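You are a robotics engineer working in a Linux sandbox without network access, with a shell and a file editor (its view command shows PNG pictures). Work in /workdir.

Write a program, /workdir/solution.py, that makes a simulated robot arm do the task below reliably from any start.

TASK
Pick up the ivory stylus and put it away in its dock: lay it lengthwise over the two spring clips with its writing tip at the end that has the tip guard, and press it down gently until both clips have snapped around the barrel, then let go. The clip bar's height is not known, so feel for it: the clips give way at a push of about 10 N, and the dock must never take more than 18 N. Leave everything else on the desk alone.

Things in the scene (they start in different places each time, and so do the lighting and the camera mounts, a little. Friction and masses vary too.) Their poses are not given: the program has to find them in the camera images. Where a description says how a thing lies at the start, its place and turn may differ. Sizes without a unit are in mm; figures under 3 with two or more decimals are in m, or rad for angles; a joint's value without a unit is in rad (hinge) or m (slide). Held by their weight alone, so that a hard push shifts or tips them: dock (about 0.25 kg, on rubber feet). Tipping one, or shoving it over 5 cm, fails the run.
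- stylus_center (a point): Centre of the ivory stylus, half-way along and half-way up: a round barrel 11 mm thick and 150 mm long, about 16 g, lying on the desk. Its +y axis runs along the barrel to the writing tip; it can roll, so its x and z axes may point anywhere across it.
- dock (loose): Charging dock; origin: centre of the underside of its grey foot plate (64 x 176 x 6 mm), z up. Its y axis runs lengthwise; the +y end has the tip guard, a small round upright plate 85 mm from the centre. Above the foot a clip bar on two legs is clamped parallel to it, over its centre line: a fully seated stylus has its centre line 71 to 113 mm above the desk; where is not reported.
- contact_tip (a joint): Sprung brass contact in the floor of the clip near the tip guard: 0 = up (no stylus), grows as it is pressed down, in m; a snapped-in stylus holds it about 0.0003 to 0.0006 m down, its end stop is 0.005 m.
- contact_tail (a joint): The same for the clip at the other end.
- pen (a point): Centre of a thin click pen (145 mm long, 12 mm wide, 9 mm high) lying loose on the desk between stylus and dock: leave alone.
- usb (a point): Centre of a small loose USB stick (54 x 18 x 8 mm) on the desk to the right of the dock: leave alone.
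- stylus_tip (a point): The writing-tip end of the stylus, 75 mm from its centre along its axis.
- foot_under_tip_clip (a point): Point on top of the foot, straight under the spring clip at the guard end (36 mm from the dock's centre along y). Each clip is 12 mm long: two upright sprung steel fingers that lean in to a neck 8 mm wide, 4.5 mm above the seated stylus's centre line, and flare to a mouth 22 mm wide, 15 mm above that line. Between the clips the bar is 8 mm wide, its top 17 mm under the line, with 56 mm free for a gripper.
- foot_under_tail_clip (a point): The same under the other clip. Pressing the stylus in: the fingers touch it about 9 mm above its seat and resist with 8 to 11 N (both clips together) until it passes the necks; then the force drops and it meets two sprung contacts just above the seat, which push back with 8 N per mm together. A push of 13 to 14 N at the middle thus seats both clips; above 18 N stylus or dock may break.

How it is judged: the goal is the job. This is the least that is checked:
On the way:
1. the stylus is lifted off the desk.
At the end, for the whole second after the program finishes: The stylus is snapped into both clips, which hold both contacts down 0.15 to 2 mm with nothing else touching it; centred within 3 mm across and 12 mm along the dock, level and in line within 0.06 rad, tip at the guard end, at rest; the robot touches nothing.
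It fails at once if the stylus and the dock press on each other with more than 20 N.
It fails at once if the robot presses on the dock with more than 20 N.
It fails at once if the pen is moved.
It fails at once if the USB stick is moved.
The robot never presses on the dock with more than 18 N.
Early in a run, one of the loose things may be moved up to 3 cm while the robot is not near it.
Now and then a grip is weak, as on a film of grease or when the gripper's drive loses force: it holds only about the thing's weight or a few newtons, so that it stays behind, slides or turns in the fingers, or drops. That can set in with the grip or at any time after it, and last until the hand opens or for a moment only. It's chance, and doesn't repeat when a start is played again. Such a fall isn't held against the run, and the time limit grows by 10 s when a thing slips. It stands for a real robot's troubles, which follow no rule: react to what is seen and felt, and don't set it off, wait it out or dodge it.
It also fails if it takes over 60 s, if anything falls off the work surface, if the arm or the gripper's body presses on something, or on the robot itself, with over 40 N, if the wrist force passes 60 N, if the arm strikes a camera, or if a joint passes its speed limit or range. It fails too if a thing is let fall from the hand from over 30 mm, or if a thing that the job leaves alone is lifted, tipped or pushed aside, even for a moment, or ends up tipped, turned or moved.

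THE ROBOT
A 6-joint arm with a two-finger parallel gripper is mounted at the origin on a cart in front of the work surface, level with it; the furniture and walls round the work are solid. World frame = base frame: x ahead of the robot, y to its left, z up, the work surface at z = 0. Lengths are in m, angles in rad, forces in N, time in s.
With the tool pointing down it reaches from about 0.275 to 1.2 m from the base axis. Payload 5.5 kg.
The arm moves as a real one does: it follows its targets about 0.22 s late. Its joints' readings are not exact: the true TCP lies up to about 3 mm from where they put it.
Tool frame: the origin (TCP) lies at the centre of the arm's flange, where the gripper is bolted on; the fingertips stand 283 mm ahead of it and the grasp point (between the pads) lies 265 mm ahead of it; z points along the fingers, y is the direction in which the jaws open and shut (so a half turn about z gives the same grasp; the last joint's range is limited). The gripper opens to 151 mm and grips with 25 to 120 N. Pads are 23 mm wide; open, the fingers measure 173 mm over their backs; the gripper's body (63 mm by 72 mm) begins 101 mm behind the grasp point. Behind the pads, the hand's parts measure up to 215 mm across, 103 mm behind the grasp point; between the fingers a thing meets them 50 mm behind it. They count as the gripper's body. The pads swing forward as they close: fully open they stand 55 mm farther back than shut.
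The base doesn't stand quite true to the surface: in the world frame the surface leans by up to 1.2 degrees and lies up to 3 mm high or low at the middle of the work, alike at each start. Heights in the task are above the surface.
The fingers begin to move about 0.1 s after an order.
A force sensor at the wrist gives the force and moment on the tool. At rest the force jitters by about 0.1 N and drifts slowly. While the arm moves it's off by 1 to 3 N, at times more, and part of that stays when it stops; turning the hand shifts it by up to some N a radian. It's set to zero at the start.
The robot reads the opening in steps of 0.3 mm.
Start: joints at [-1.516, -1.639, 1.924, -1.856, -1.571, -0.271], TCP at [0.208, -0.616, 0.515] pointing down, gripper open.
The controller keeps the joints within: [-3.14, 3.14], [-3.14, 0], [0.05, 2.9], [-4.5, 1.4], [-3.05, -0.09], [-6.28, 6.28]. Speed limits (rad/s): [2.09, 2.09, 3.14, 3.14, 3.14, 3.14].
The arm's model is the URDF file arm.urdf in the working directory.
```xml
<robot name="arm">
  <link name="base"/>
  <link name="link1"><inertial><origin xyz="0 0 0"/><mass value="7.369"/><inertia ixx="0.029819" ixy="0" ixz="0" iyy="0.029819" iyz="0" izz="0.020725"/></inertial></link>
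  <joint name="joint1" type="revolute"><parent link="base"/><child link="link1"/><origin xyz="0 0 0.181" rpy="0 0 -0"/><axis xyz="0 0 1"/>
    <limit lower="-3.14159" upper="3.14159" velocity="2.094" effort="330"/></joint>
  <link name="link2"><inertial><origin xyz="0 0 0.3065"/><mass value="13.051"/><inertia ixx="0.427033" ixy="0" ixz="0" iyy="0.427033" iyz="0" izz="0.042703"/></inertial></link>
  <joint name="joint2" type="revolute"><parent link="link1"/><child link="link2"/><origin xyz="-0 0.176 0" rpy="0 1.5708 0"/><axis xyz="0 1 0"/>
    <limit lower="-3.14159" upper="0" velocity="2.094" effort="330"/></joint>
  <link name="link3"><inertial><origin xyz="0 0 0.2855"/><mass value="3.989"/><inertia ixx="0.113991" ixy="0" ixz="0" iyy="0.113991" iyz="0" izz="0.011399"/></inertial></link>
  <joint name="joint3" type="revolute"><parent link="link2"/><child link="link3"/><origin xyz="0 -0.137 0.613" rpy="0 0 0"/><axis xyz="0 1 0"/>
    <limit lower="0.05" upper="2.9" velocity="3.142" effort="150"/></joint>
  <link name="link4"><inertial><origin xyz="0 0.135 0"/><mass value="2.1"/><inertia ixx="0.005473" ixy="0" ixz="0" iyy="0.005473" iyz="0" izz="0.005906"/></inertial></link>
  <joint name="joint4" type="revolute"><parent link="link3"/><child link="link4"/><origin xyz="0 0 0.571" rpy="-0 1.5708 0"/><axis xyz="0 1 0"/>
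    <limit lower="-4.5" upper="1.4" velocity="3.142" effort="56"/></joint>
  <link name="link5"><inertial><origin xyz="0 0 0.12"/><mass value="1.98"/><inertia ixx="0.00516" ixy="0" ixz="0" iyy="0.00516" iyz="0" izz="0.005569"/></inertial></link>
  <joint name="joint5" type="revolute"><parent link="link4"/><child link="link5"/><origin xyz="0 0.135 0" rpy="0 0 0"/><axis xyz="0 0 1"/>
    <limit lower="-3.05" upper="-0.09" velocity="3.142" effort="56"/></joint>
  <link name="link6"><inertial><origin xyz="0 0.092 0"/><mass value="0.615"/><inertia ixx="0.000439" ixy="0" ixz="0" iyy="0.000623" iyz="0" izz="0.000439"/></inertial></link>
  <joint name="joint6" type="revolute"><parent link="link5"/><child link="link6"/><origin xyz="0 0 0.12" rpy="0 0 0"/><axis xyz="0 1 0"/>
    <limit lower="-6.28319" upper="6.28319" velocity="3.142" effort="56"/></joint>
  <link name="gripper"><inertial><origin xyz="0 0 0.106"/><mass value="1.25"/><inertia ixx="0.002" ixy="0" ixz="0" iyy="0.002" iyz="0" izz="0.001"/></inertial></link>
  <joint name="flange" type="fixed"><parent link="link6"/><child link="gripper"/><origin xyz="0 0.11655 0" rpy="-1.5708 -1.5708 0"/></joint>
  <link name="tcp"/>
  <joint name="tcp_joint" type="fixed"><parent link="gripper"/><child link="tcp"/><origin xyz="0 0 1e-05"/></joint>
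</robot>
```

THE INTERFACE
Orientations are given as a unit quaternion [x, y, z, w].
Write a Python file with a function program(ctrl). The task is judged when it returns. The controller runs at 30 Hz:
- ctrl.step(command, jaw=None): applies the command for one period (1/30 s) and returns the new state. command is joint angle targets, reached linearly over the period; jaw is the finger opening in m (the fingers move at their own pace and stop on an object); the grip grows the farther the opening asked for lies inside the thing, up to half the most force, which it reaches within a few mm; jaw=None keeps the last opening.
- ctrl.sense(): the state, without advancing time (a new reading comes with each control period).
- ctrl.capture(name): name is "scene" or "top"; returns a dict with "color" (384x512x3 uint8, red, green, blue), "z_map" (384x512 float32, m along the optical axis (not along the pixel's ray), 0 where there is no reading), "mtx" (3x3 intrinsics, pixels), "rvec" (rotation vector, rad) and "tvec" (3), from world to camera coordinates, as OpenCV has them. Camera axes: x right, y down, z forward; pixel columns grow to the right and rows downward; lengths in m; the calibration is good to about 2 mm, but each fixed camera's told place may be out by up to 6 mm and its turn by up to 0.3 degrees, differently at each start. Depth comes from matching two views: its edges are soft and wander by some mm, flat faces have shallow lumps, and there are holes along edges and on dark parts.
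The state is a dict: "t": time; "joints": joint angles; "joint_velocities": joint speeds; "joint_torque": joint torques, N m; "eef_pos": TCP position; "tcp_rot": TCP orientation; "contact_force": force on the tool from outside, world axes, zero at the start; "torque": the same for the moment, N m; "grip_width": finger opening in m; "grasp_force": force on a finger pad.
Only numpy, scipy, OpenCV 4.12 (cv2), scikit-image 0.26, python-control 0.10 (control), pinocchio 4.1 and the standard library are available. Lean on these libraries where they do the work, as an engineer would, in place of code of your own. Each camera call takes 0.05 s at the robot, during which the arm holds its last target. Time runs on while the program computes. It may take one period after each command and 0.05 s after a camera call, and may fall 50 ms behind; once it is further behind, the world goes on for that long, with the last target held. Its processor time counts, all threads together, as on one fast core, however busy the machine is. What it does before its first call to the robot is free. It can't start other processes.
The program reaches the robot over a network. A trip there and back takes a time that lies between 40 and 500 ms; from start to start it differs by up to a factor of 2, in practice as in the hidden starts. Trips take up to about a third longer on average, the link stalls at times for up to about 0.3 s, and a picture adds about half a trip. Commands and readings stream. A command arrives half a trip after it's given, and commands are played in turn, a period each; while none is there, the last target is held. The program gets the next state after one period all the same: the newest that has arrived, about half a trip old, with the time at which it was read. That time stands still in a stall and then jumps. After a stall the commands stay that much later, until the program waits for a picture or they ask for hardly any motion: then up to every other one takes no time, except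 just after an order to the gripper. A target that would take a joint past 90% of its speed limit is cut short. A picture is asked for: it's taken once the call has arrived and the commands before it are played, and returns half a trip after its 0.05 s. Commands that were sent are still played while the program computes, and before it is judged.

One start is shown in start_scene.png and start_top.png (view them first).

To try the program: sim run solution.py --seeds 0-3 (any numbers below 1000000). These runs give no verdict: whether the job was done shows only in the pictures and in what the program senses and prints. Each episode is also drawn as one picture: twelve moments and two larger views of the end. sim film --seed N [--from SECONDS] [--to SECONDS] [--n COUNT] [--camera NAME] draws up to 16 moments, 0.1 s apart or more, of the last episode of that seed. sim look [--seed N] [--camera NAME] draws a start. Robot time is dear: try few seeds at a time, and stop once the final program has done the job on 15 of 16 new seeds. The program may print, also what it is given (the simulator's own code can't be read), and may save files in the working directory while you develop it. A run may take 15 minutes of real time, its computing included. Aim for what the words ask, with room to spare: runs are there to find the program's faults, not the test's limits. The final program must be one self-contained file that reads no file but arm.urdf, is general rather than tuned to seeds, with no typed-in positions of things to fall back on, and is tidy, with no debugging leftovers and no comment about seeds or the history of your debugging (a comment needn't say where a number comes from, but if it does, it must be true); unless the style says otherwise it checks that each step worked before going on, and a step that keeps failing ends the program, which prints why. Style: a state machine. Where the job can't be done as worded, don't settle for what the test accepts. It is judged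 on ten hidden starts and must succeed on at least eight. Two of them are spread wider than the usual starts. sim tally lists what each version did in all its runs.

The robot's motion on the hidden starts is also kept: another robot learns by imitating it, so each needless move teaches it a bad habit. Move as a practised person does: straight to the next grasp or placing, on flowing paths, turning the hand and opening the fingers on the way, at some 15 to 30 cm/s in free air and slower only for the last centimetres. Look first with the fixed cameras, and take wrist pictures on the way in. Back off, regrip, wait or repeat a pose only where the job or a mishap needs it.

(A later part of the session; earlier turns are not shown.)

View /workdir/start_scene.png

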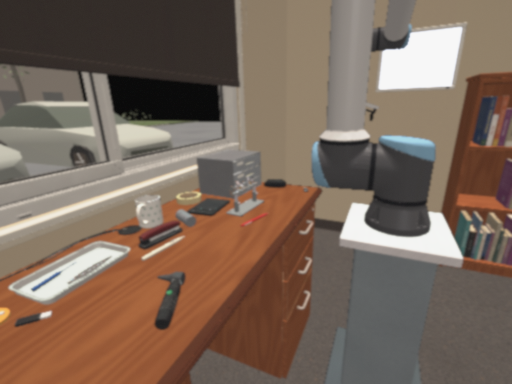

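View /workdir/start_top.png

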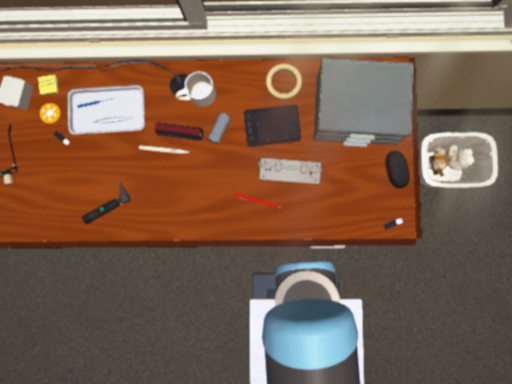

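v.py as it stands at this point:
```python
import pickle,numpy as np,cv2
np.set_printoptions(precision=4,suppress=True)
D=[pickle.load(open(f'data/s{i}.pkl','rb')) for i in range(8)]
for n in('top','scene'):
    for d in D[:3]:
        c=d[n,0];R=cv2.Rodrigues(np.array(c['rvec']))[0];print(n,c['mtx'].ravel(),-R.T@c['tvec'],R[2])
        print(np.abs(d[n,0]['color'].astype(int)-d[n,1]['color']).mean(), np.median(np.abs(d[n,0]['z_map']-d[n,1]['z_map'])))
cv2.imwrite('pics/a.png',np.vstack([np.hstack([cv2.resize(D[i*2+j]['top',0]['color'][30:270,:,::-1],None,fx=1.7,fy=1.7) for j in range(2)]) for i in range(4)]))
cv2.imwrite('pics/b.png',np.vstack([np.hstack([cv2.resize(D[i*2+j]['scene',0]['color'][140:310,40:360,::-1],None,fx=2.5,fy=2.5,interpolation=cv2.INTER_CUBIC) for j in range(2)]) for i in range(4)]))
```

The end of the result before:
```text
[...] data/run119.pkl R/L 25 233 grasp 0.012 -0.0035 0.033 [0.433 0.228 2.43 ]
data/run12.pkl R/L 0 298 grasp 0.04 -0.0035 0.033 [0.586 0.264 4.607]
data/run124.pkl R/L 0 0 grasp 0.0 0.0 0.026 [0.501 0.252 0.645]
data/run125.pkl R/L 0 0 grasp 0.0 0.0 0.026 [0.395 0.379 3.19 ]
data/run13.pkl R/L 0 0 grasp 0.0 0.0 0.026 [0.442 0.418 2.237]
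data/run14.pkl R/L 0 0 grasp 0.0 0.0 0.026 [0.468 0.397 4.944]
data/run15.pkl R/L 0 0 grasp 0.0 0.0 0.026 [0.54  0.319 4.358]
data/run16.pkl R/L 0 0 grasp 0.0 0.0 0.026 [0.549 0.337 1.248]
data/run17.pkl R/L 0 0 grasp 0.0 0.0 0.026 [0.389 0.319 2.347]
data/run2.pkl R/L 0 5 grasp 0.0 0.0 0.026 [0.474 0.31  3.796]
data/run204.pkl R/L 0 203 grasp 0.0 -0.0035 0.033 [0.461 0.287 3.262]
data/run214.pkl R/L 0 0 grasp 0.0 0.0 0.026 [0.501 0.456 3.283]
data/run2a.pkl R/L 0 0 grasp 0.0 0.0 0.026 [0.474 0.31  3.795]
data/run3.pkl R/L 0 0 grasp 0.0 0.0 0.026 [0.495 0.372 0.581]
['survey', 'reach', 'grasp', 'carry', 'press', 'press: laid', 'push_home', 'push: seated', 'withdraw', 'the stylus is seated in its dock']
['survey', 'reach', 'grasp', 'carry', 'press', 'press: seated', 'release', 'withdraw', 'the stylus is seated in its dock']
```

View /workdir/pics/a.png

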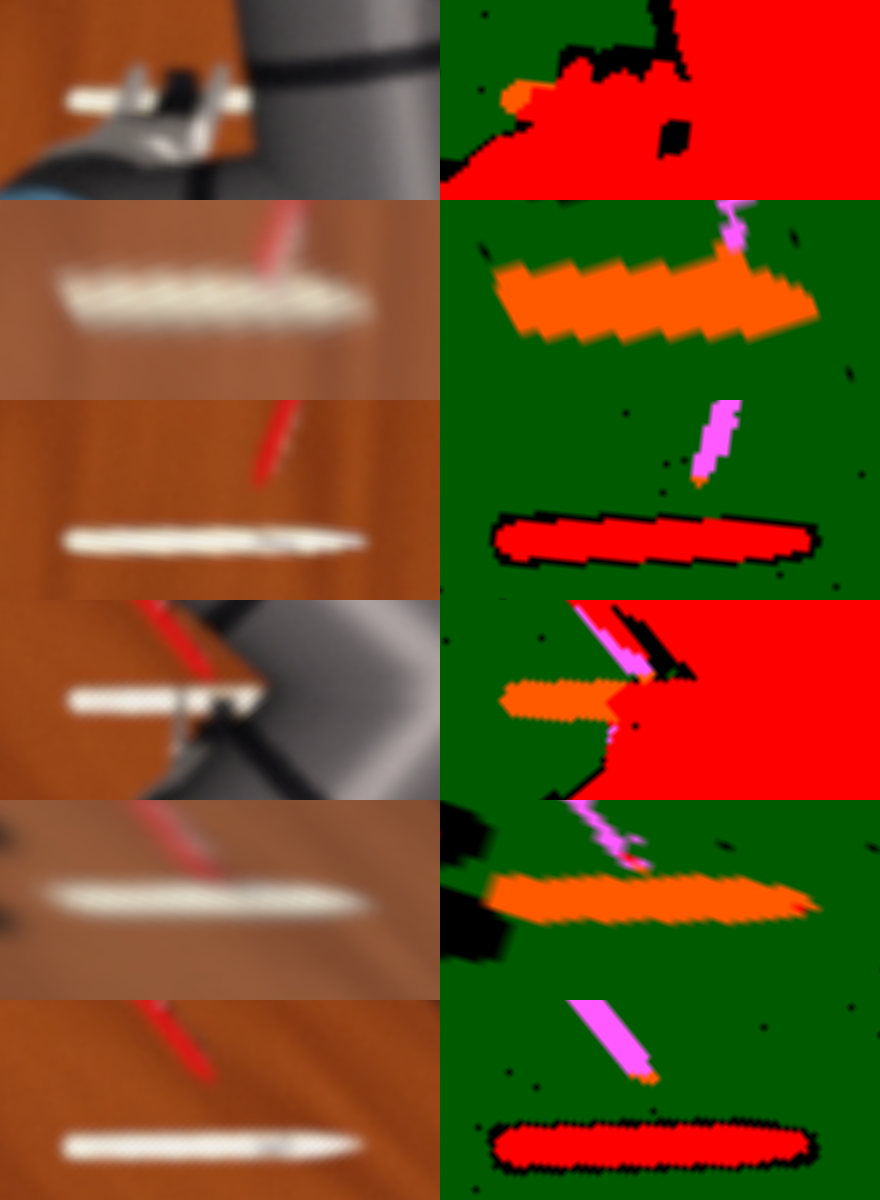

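```bash
cd /workdir && sed -i 's/0.988 \*/0.993 */' solution.py && rm s2.py && for s in 204 119 214 12; do sim run solution.py --seeds $s | grep -v -e drawn -e printed; done; sim tally | tail -20
```

```text
seed 204: ran (20.42 s, 0.46 s of it while the program computed)
  peaks (forces smoothed over 0.04 s; joint_speed as a share of its limit): {'wrist_N': 14.16, 'joint_speed': 0.37}
      0.0 s  survey
      0.8 s  reach
      5.9 s  grasp
      7.5 s  carry
     10.6 s  press
     17.5 s  press: seated
     17.5 s  release
     17.9 s  withdraw
     19.0 s  the stylus is seated in its dock
1 run
seed 119: ran (20.72 s, 0.53 s of it while the program computed)
  peaks (forces smoothed over 0.04 s; joint_speed as a share of its limit): {'wrist_N': 13.74, 'joint_speed': 0.36}
      0.0 s  survey
      0.9 s  reach
      5.5 s  grasp
      7.3 s  carry
     10.2 s  press
     17.9 s  press: seated
     17.9 s  release
     18.2 s  withdraw
     19.4 s  the stylus is seated in its dock
1 run
seed 214: ran (21.25 s, 0.25 s of it while the program computed)
  peaks (forces smoothed over 0.04 s; joint_speed as a share of its limit): {'wrist_N': 13.95, 'joint_speed': 0.35}
      0.0 s  survey
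      0.7 s  reach
      6.2 s  grasp
      7.9 s  carry
     11.3 s  press
     18.4 s  press: seated
     18.4 s  release
     18.8 s  withdraw
     19.9 s  the stylus is seated in its dock
1 run
seed 12: ran (21.86 s, 0.4 s of it while the program computed)
  peaks (forces smoothed over 0.04 s; joint_speed as a share of its limit): {'wrist_N': 13.27, 'joint_speed': 0.57}
      0.0 s  survey
      0.8 s  reach
      5.6 s  grasp
      7.4 s  carry
     11.1 s  press
     12.1 s  push_home
     19.4 s  push: seated
     19.4 s  withdraw
     20.5 s  the stylus is seated in its dock
1 run
version 1, grab.py: 8 runs, on seeds 0-7; peak wrist force 0 N, highest fall 0 mm, largest shift of a thing to be left alone 0 mm
version 2, ex1.py: 2 runs, on seeds 2-3; peak wrist force 60 N, highest fall 0 mm, largest shift of a thing to be left alone 0 mm
version 3, dev.py: 4 runs, on seeds 0-3; peak wrist force 19 N, highest fall 0 mm, largest shift of a thing to be left alone 0 mm
version 4, dev.py: 1 runs, on seeds 2; peak wrist force 19 N, highest fall 0 mm, largest shift of a thing to be left alone 0 mm
version 5, dev.py: 4 runs, on seeds 2,103,108,119; peak wrist force 13 N, highest fall 0 mm, largest shift of a thing to be left alone 0 mm
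version 6, dev.py: 6 runs, on seeds 106,108-109,119,124-125; peak wrist force 14 N, highest fall 0 mm, largest shift of a thing to be left alone 0 mm
version 7, dev.py: 4 runs, on seeds 10-13; peak wrist force 60 N, highest fall 1 mm, largest shift of a thing to be left alone 0 mm
version 8, dev.py: 4 runs, on seeds 2,12-14; peak wrist force 17 N, highest fall 4 mm, largest shift of a thing to be left alone 0 mm
version 9, dev.py: 4 runs, on seeds 2,15-17; peak wrist force 14 N, highest fall 6 mm, largest shift of a thing to be left alone 0 mm
version 10, solution.py: 16 runs, on seeds 200-215; peak wrist force 14 N, highest fall 0 mm, largest shift of a thing to be left alone 3 mm
version 11, dev.py: 2 runs, on seeds 204,214; peak wrist force 14 N, highest fall 0 mm, largest shift of a thing to be left alone 3 mm
version 12, solution.py as it stands: 4 runs, on seeds 12,119,204,214; peak wrist force 14 N, highest fall 5 mm, largest shift of a thing to be left alone 0 mm
```

```bash
cd /workdir && sim run solution.py --seeds 216-223 > fin1.txt; grep -v -e ' s  \(survey\|reach\|grasp\|carry\|release\|withdraw\|press\)$' -e printed fin1.txt; sim tally | tail -1
```

```text
seed 216: ran (20.33 s, 0.42 s of it while the program computed)
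  peaks (forces smoothed over 0.04 s; joint_speed as a share of its limit): {'wrist_N': 13.46, 'joint_speed': 0.33}
     17.6 s  press: seated
     19.0 s  the stylus is seated in its dock
seed 217: ran (18.99 s, 0.39 s of it while the program computed)
  peaks (forces smoothed over 0.04 s; joint_speed as a share of its limit): {'wrist_N': 13.27, 'joint_speed': 0.33}
     16.3 s  press: seated
     17.6 s  the stylus is seated in its dock
seed 218: ran (19.77 s, 0.33 s of it while the program computed)
  peaks (forces smoothed over 0.04 s; joint_speed as a share of its limit): {'wrist_N': 13.98, 'joint_speed': 0.57}
     17.1 s  press: seated
     18.4 s  the stylus is seated in its dock
seed 219: ran (18.97 s, 0.38 s of it while the program computed)
  peaks (forces smoothed over 0.04 s; joint_speed as a share of its limit): {'wrist_N': 13.44, 'joint_speed': 0.38}
     16.1 s  press: seated
     17.6 s  the stylus is seated in its dock
seed 220: ran (21.02 s, 0.23 s of it while the program computed)
  peaks (forces smoothed over 0.04 s; joint_speed as a share of its limit): {'wrist_N': 13.91, 'joint_speed': 0.36}
     18.2 s  press: seated
     19.6 s  the stylus is seated in its dock
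seed 221: ran (19.25 s, 0.73 s of it while the program computed)
  peaks (forces smoothed over 0.04 s; joint_speed as a share of its limit): {'wrist_N': 13.81, 'joint_speed': 0.4}
     16.5 s  press: seated
     17.9 s  the stylus is seated in its dock
seed 222: ran (26.37 s, 1.28 s of it while the program computed)
  peaks (forces smoothed over 0.04 s; joint_speed as a share of its limit): {'wrist_N': 13.98, 'joint_speed': 0.39}
      6.5 s  the dock has moved
      9.1 s  the stylus slipped out of the fingers
      9.1 s  locate
     23.4 s  press: seated
     25.0 s  the stylus is seated in its dock
seed 223: ran (23.54 s, 0.38 s of it while the program computed)
  peaks (forces smoothed over 0.04 s; joint_speed as a share of its limit): {'wrist_N': 12.72, 'joint_speed': 0.58}
     12.2 s  press: laid
     12.2 s  push_home
     21.1 s  push: seated
     22.2 s  the stylus is seated in its dock
seed 216 drawn, picture: /workdir/pics/film_67_216.png
seed 217 drawn, picture: /workdir/pics/film_67_217.png
seed 218 drawn, picture: /workdir/pics/film_67_218.png
seed 219 drawn, picture: /workdir/pics/film_67_219.png
seed 220 drawn, picture: /workdir/pics/film_67_220.png
seed 221 drawn, picture: /workdir/pics/film_67_221.png
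seed 222 drawn, picture: /workdir/pics/film_67_222.png
seed 223 drawn, picture: /workdir/pics/film_67_223.png
8 run
version 12, solution.py as it stands: 12 runs, on seeds 12,119,204,214,216-223; peak wrist force 14 N, highest fall 5 mm, largest shift of a thing to be left alone 0 mm
```

```bash
cd /workdir && sim run solution.py --seeds 224-231 > fin2.txt; grep -v -e ' s  \(survey\|reach\|grasp\|carry\|release\|withdraw\|press\)$' -e printed fin2.txt; sim tally | tail -1
```

View /workdir/pics/film_67_222.png

```text
seed 224: ran (21.05 s, 0.37 s of it while the program computed)
  peaks (forces smoothed over 0.04 s; joint_speed as a share of its limit): {'wrist_N': 13.47, 'joint_speed': 0.35}
     18.2 s  press: seated
     19.7 s  the stylus is seated in its dock
seed 225: ran (27.5 s, 0.61 s of it while the program computed)
  peaks (forces smoothed over 0.04 s; joint_speed as a share of its limit): {'wrist_N': 13.96, 'joint_speed': 0.55}
      6.3 s  the dock has moved
      8.9 s  the stylus slipped out of the fingers
      8.9 s  locate
     24.5 s  press: seated
     26.1 s  the stylus is seated in its dock
seed 226: ran (19.22 s, 0.5 s of it while the program computed)
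  peaks (forces smoothed over 0.04 s; joint_speed as a share of its limit): {'wrist_N': 13.55, 'joint_speed': 0.56}
     16.5 s  press: seated
     17.9 s  the stylus is seated in its dock
seed 227: ran (20.32 s, 0.62 s of it while the program computed)
  peaks (forces smoothed over 0.04 s; joint_speed as a share of its limit): {'wrist_N': 14.27, 'joint_speed': 0.34}
      5.7 s  the dock has moved
     17.6 s  press: seated
     19.0 s  the stylus is seated in its dock
seed 228: ran (21.59 s, 0.27 s of it while the program computed)
  peaks (forces smoothed over 0.04 s; joint_speed as a share of its limit): {'wrist_N': 13.7, 'joint_speed': 0.36}
      5.9 s  the dock has moved
     18.7 s  press: seated
     20.2 s  the stylus is seated in its dock
seed 229: ran (19.77 s, 0.51 s of it while the program computed)
  peaks (forces smoothed over 0.04 s; joint_speed as a share of its limit): {'wrist_N': 13.88, 'joint_speed': 0.56}
     16.8 s  press: seated
     18.4 s  the stylus is seated in its dock
seed 230: ran (19.27 s, 0.35 s of it while the program computed)
  peaks (forces smoothed over 0.04 s; joint_speed as a share of its limit): {'wrist_N': 13.71, 'joint_speed': 0.35}
      5.7 s  the dock has moved
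     16.5 s  press: seated
     17.9 s  the stylus is seated in its dock
seed 231: ran (21.4 s, 0.28 s of it while the program computed)
  peaks (forces smoothed over 0.04 s; joint_speed as a share of its limit): {'wrist_N': 14.96, 'joint_speed': 0.42}
      5.6 s  the dock has moved
     13.1 s  press: caught
     18.4 s  press: seated
     20.0 s  the stylus is seated in its dock
seed 224 drawn, picture: /workdir/pics/film_75_224.png
seed 225 drawn, picture: /workdir/pics/film_75_225.png
seed 226 drawn, picture: /workdir/pics/film_75_226.png
seed 227 drawn, picture: /workdir/pics/film_75_227.png
seed 228 drawn, picture: /workdir/pics/film_75_228.png
seed 229 drawn, picture: /workdir/pics/film_75_229.png
seed 230 drawn, picture: /workdir/pics/film_75_230.png
seed 231 drawn, picture: /workdir/pics/film_75_231.png
8 run
version 12, solution.py as it stands: 20 runs, on seeds 12,119,204,214,216-231; peak wrist force 15 N, highest fall 5 mm, largest shift of a thing to be left alone 0 mm
```

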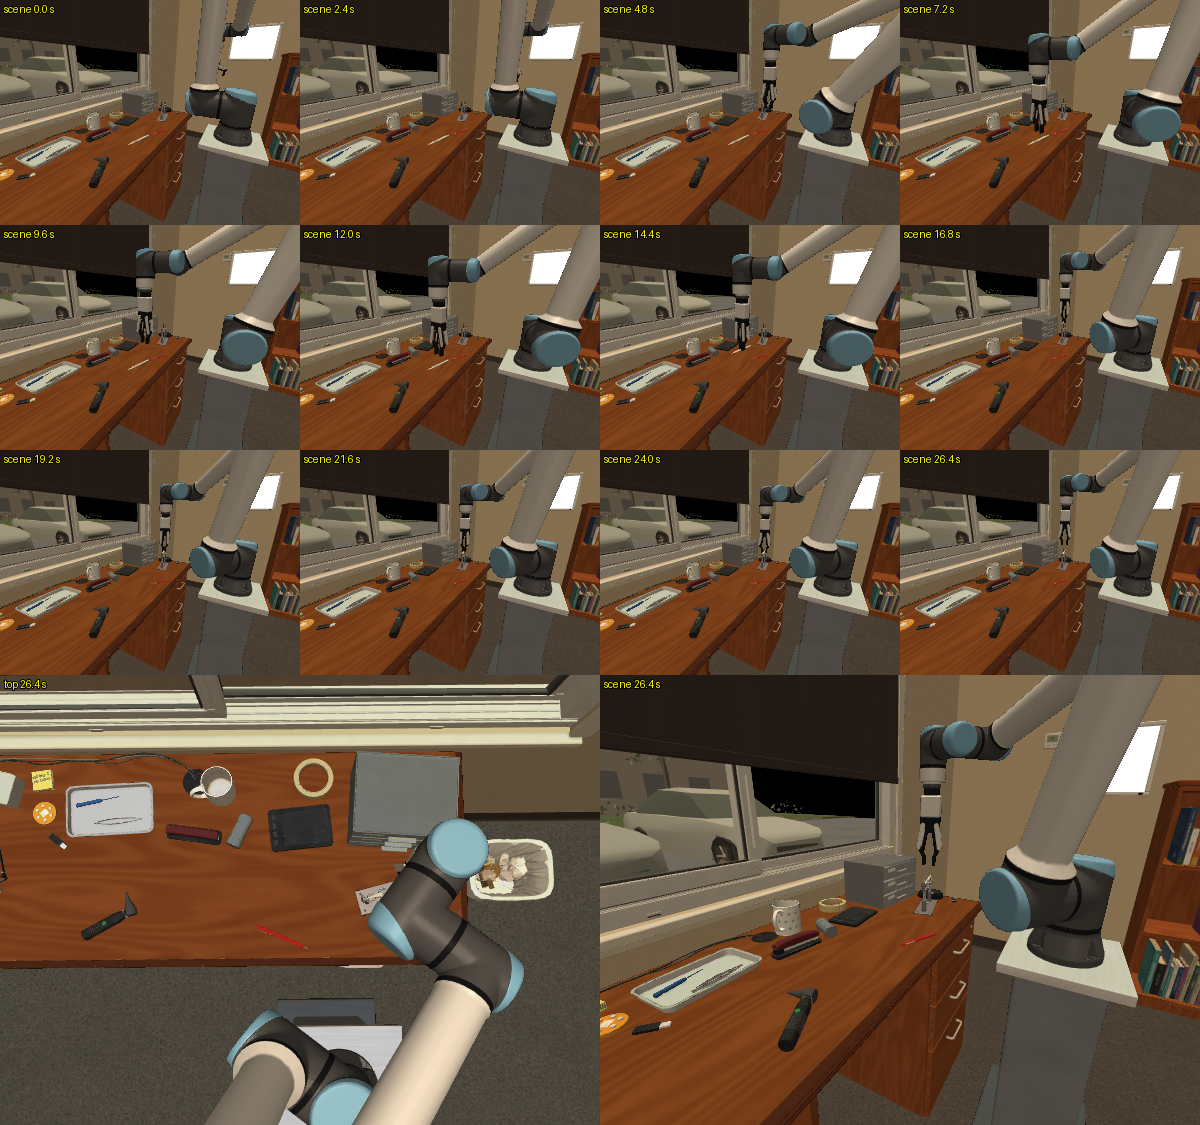

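```bash
cd /workdir && python - <<'E'
import cv2,glob,numpy as np
t=[]
for n in range(216,232):
    im=cv2.imread(sorted(glob.glob(f'pics/film_*_{n}.png'))[-1])
    c=cv2.resize(im[830:950,850:990],None,fx=3,fy=3,interpolation=cv2.INTER_CUBIC)
    cv2.putText(c,str(n),(4,20),0,.7,(0,255,255),2); t.append(c)
cv2.imwrite('pics/a.png',np.vstack([np.hstack(t[i:i+4]) for i in range(0,16,4)]))
E
python -m pyflakes solution.py 2>/dev/null; grep -n -i "seed\|debug" solution.py; sed -n 368,410p solution.py
```

View /workdir/pics/a.png

```text


def choose_grip(views, obstacles, stylus):
    """Place along the stylus, place to its left and opening at which the fingers spare its neighbours."""
    centre = np.r_[stylus[:2], RADIUS]
    body = placed(STYLUS_SHAPE, centre, stylus[2])
    # Low things show by their colour, tall ones by their height.
    clutter = [view.without(body).clear & ~view.wood() for view in views]
    tall = obstacles.points[obstacles.tree.query_ball_point(centre[:2], 0.12)]
    tall = (tall - centre * [1, 1, 0]) @ axes(stylus[2])
    levels, half_widths, thicknesses = FINGER_OUTLINE
    tall_length = np.interp(tall[:, 2] + 0.004, levels, half_widths) + 0.007
    tall_width = np.interp(tall[:, 2] + 0.004, levels, thicknesses) + 0.007

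    def low_area(offset, left, length, width):
        """About how many square millimetres of low things lie in a rectangle by the stylus."""
        along, across = np.meshgrid(np.arange(-length, length, 0.001), np.arange(-width, width, 0.001))
        rectangle = placed(np.dstack([along + offset, across + left, 0 * along]), centre, stylus[2])
        return np.max([view.sample(image, rectangle) for view, image in zip(views, clutter)], axis=0).sum()

    def crowding(offset, left, jaw):
        in_way = (abs(tall[:, 0] - offset) < tall_length) & (abs(tall[:, 1] - left) < jaw / 2 + tall_width)
        return 15 * in_way.sum() + low_area(offset, left, half_widths[0] + 0.004, jaw / 2 + thicknesses[0] + 0.004)

    def cost(grip):
        offset, _, jaw = grip
        off_centre = 1000 * abs(offset) if abs(offset) <= MID_GRIP else 20 if offset == TAIL_GRIP else 28
        return crowding(*grip) + off_centre + 3 * (jaw < JAW_OPEN)

    offsets = (0.0, MID_GRIP / 2, -MID_GRIP / 2, MID_GRIP, -MID_GRIP, TAIL_GRIP, 0.025, -0.025, 0.04, -0.04)
    offset, left, jaw = min(product(offsets, [0.0], (JAW_OPEN, JAW_NARROW)), key=cost)
    if crowding(offset, left, jaw) > 200:
        raise Failure("there is no room for the fingers round the stylus")
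    # Shutting fingers shove the stylus to their middle, so that is put on its freer side.
    on_right, on_left = (low_area(0.0, side * (RADIUS + 0.011), HALF_LENGTH, 0.011) for side in (-1, 1))
    aside = offset, np.sign(on_right - on_left) * SIDESTEP, jaw + 2 * SIDESTEP
    if abs(on_right - on_left) > 20 and crowding(*aside) < crowding(offset, left, jaw) + 10:
        return aside
    return offset, left, jaw


def find_raised_stylus(scene, background, pivot, yaw, pitches, offset=0.0):
    """Pitch of a raised stylus whose point at `offset` is near `pivot`, and how well it is seen (0 to 1)."""
```

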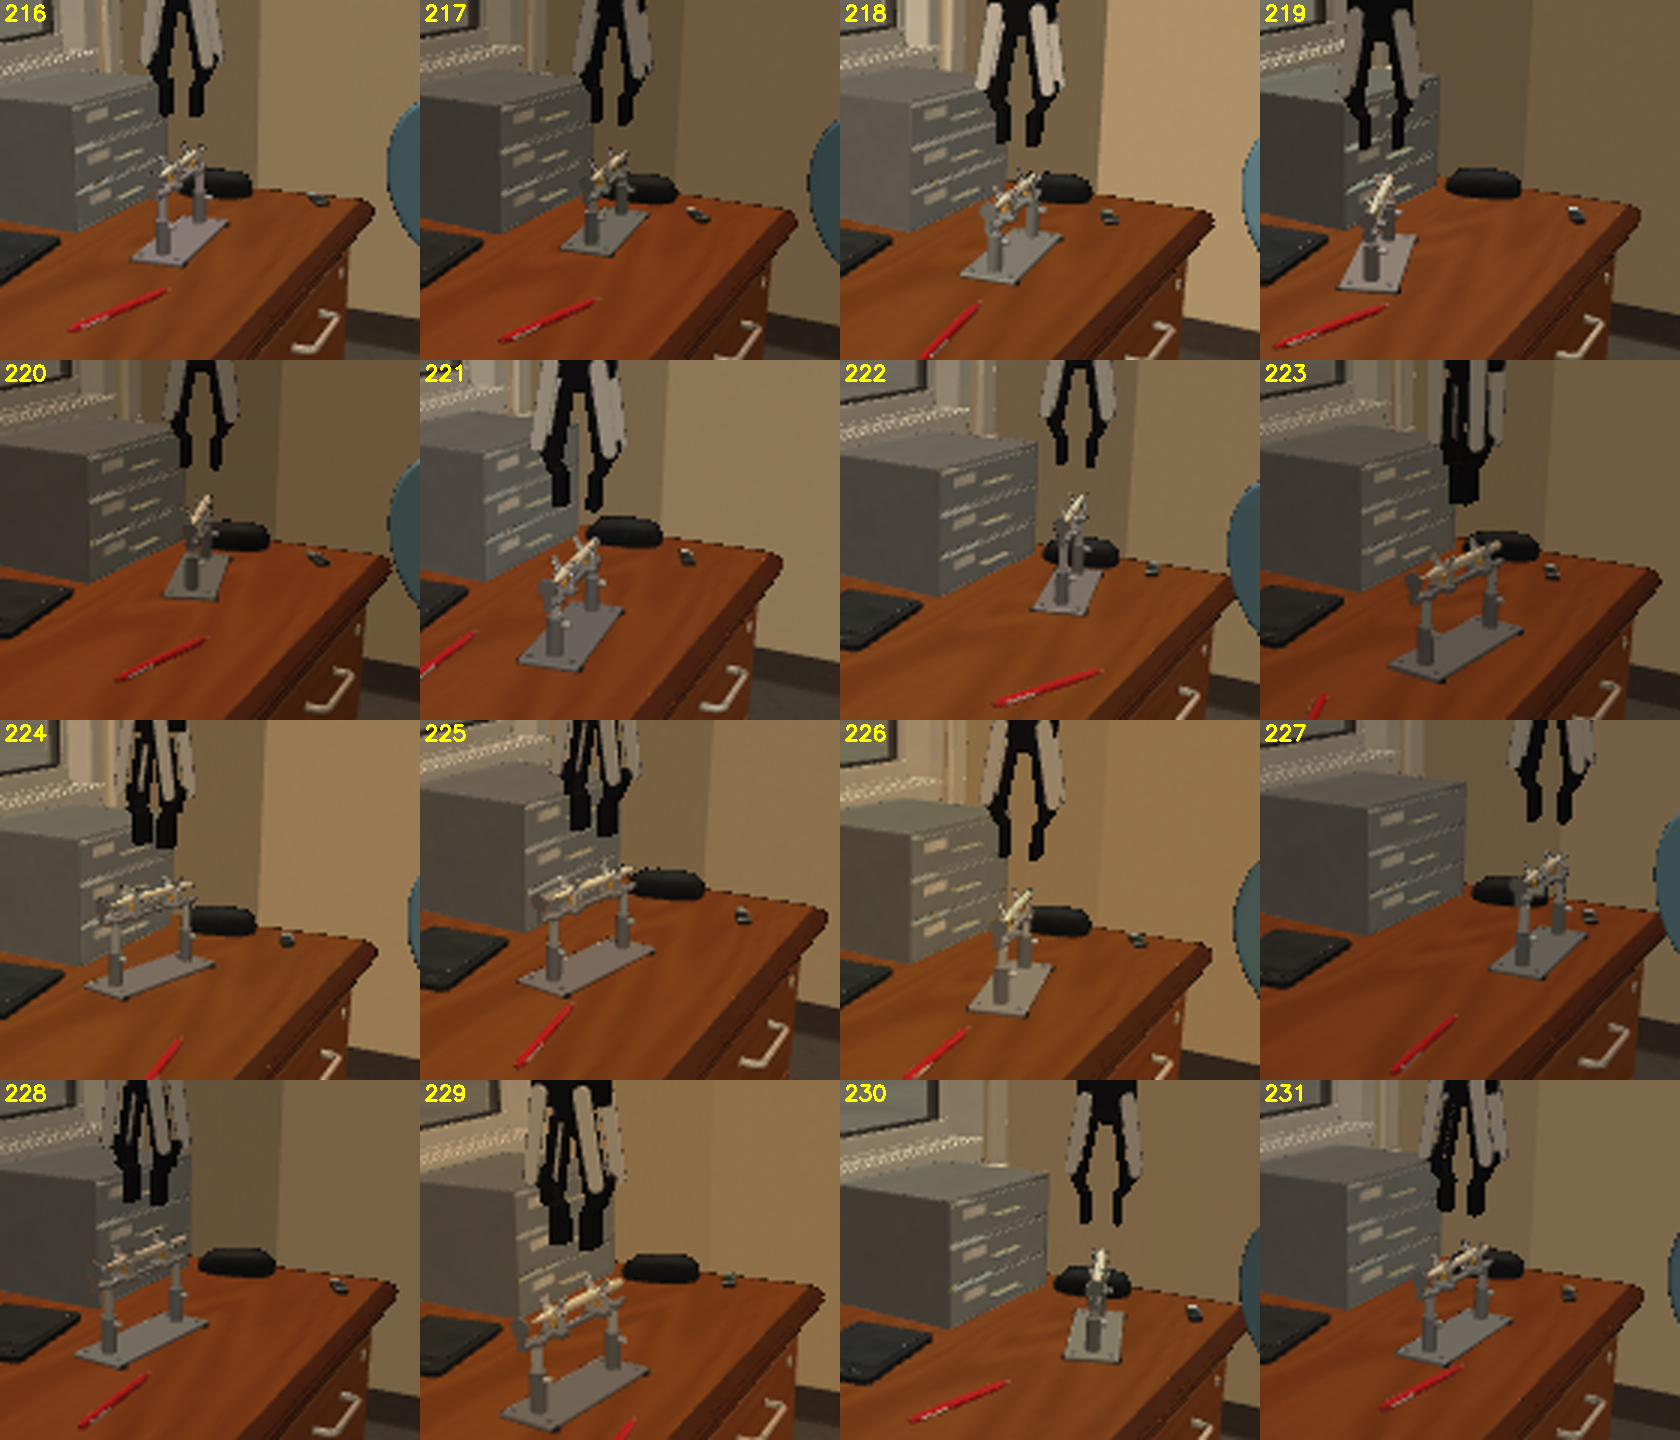

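```bash
cd /workdir && python - <<'E'
import cv2,glob,numpy as np
t=[]
for n in range(216,232):
    im=cv2.imread(sorted(glob.glob(f'pics/film_*_{n}.png'))[-1])
    c=cv2.resize(im[840:935,310:415],None,fx=4,fy=4,interpolation=cv2.INTER_CUBIC)
    cv2.putText(c,str(n),(4,20),0,.7,(0,255,255),2); t.append(c)
cv2.imwrite('pics/a.png',np.vstack([np.hstack(t[i:i+4]) for i in range(0,16,4)]))
E
```

View /workdir/pics/a.png

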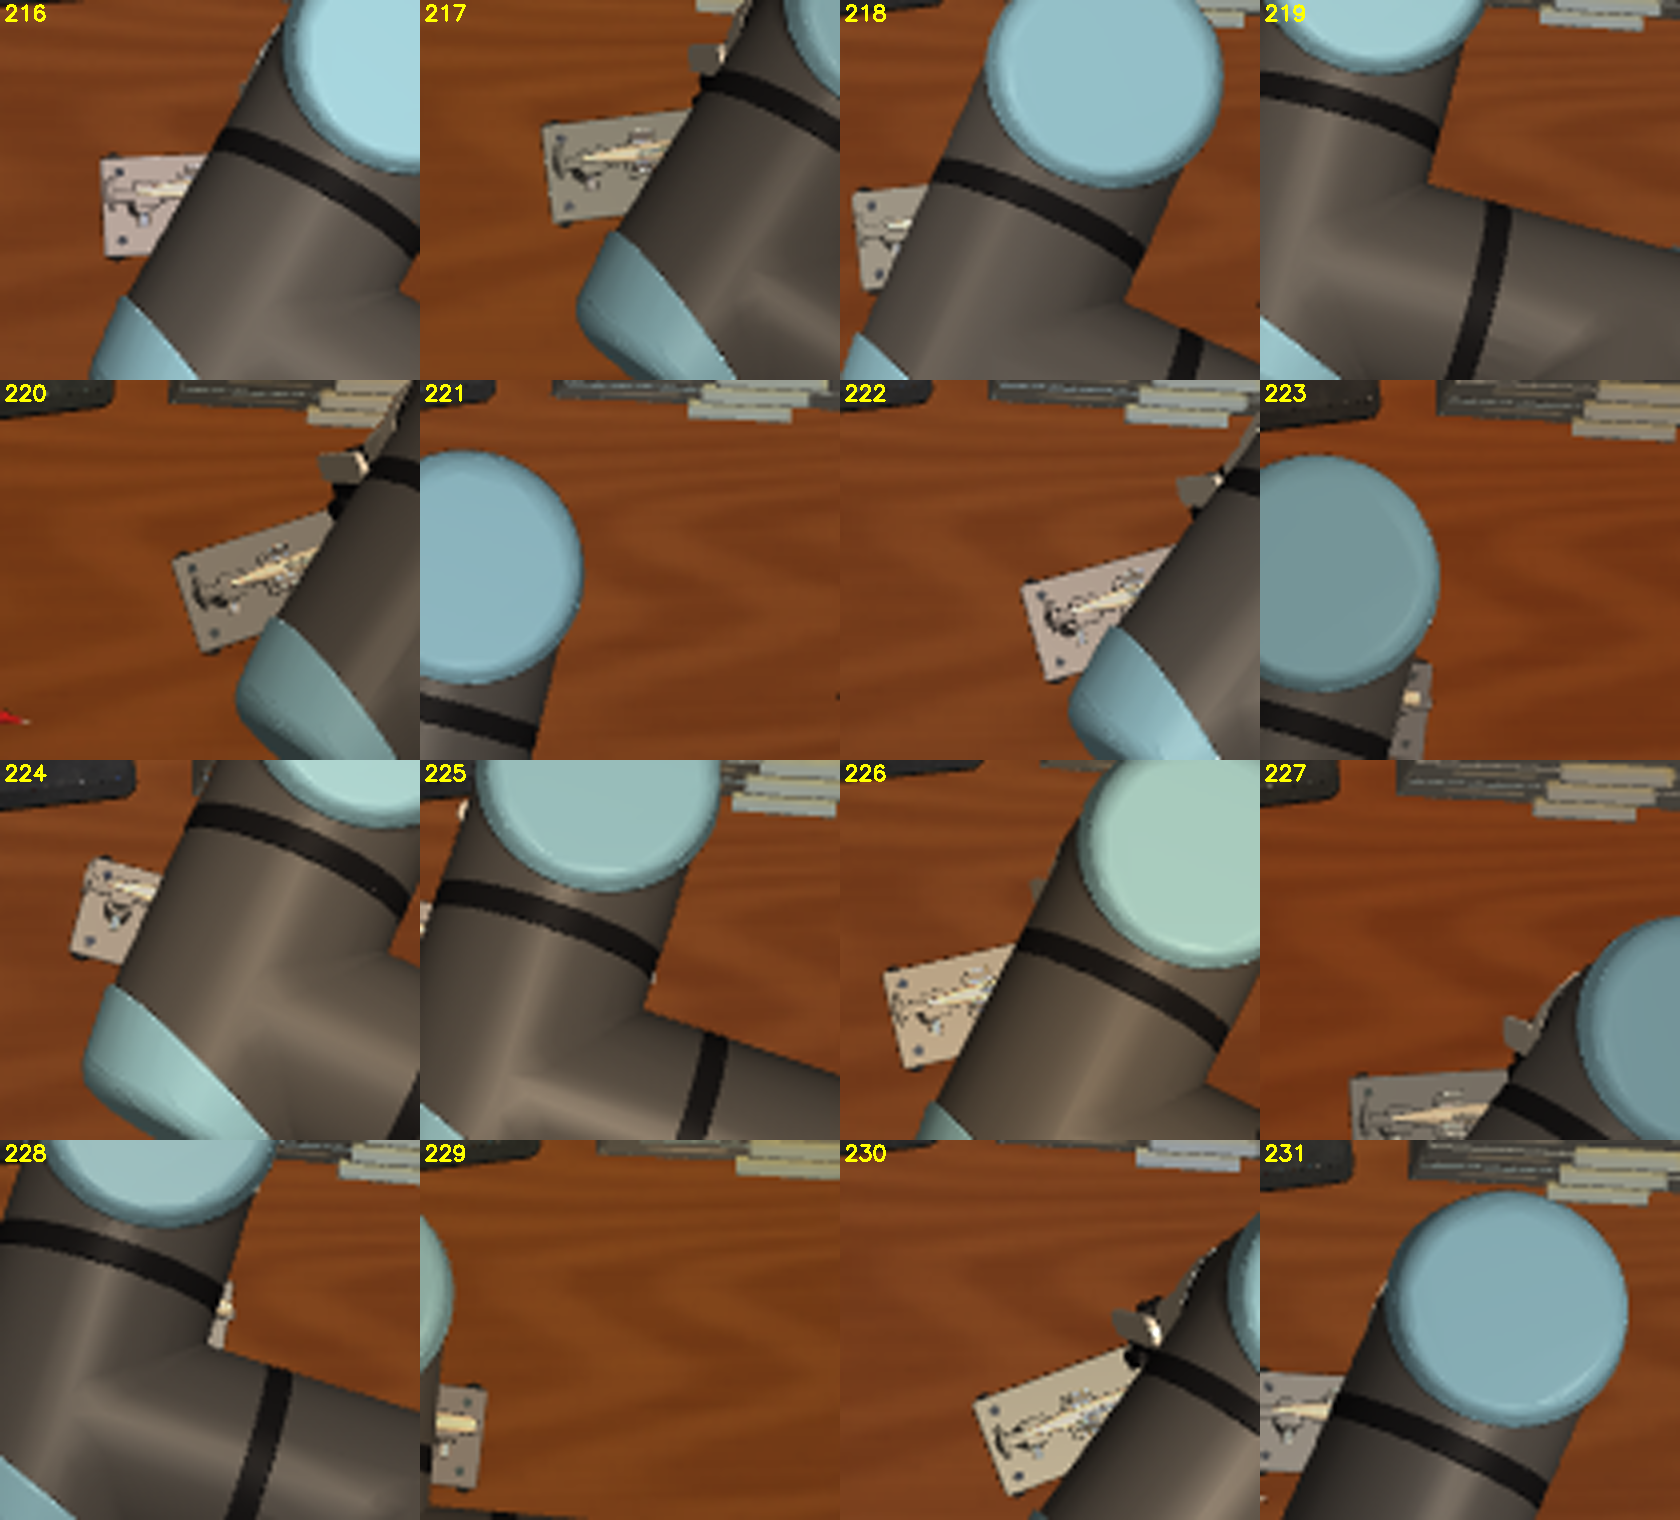

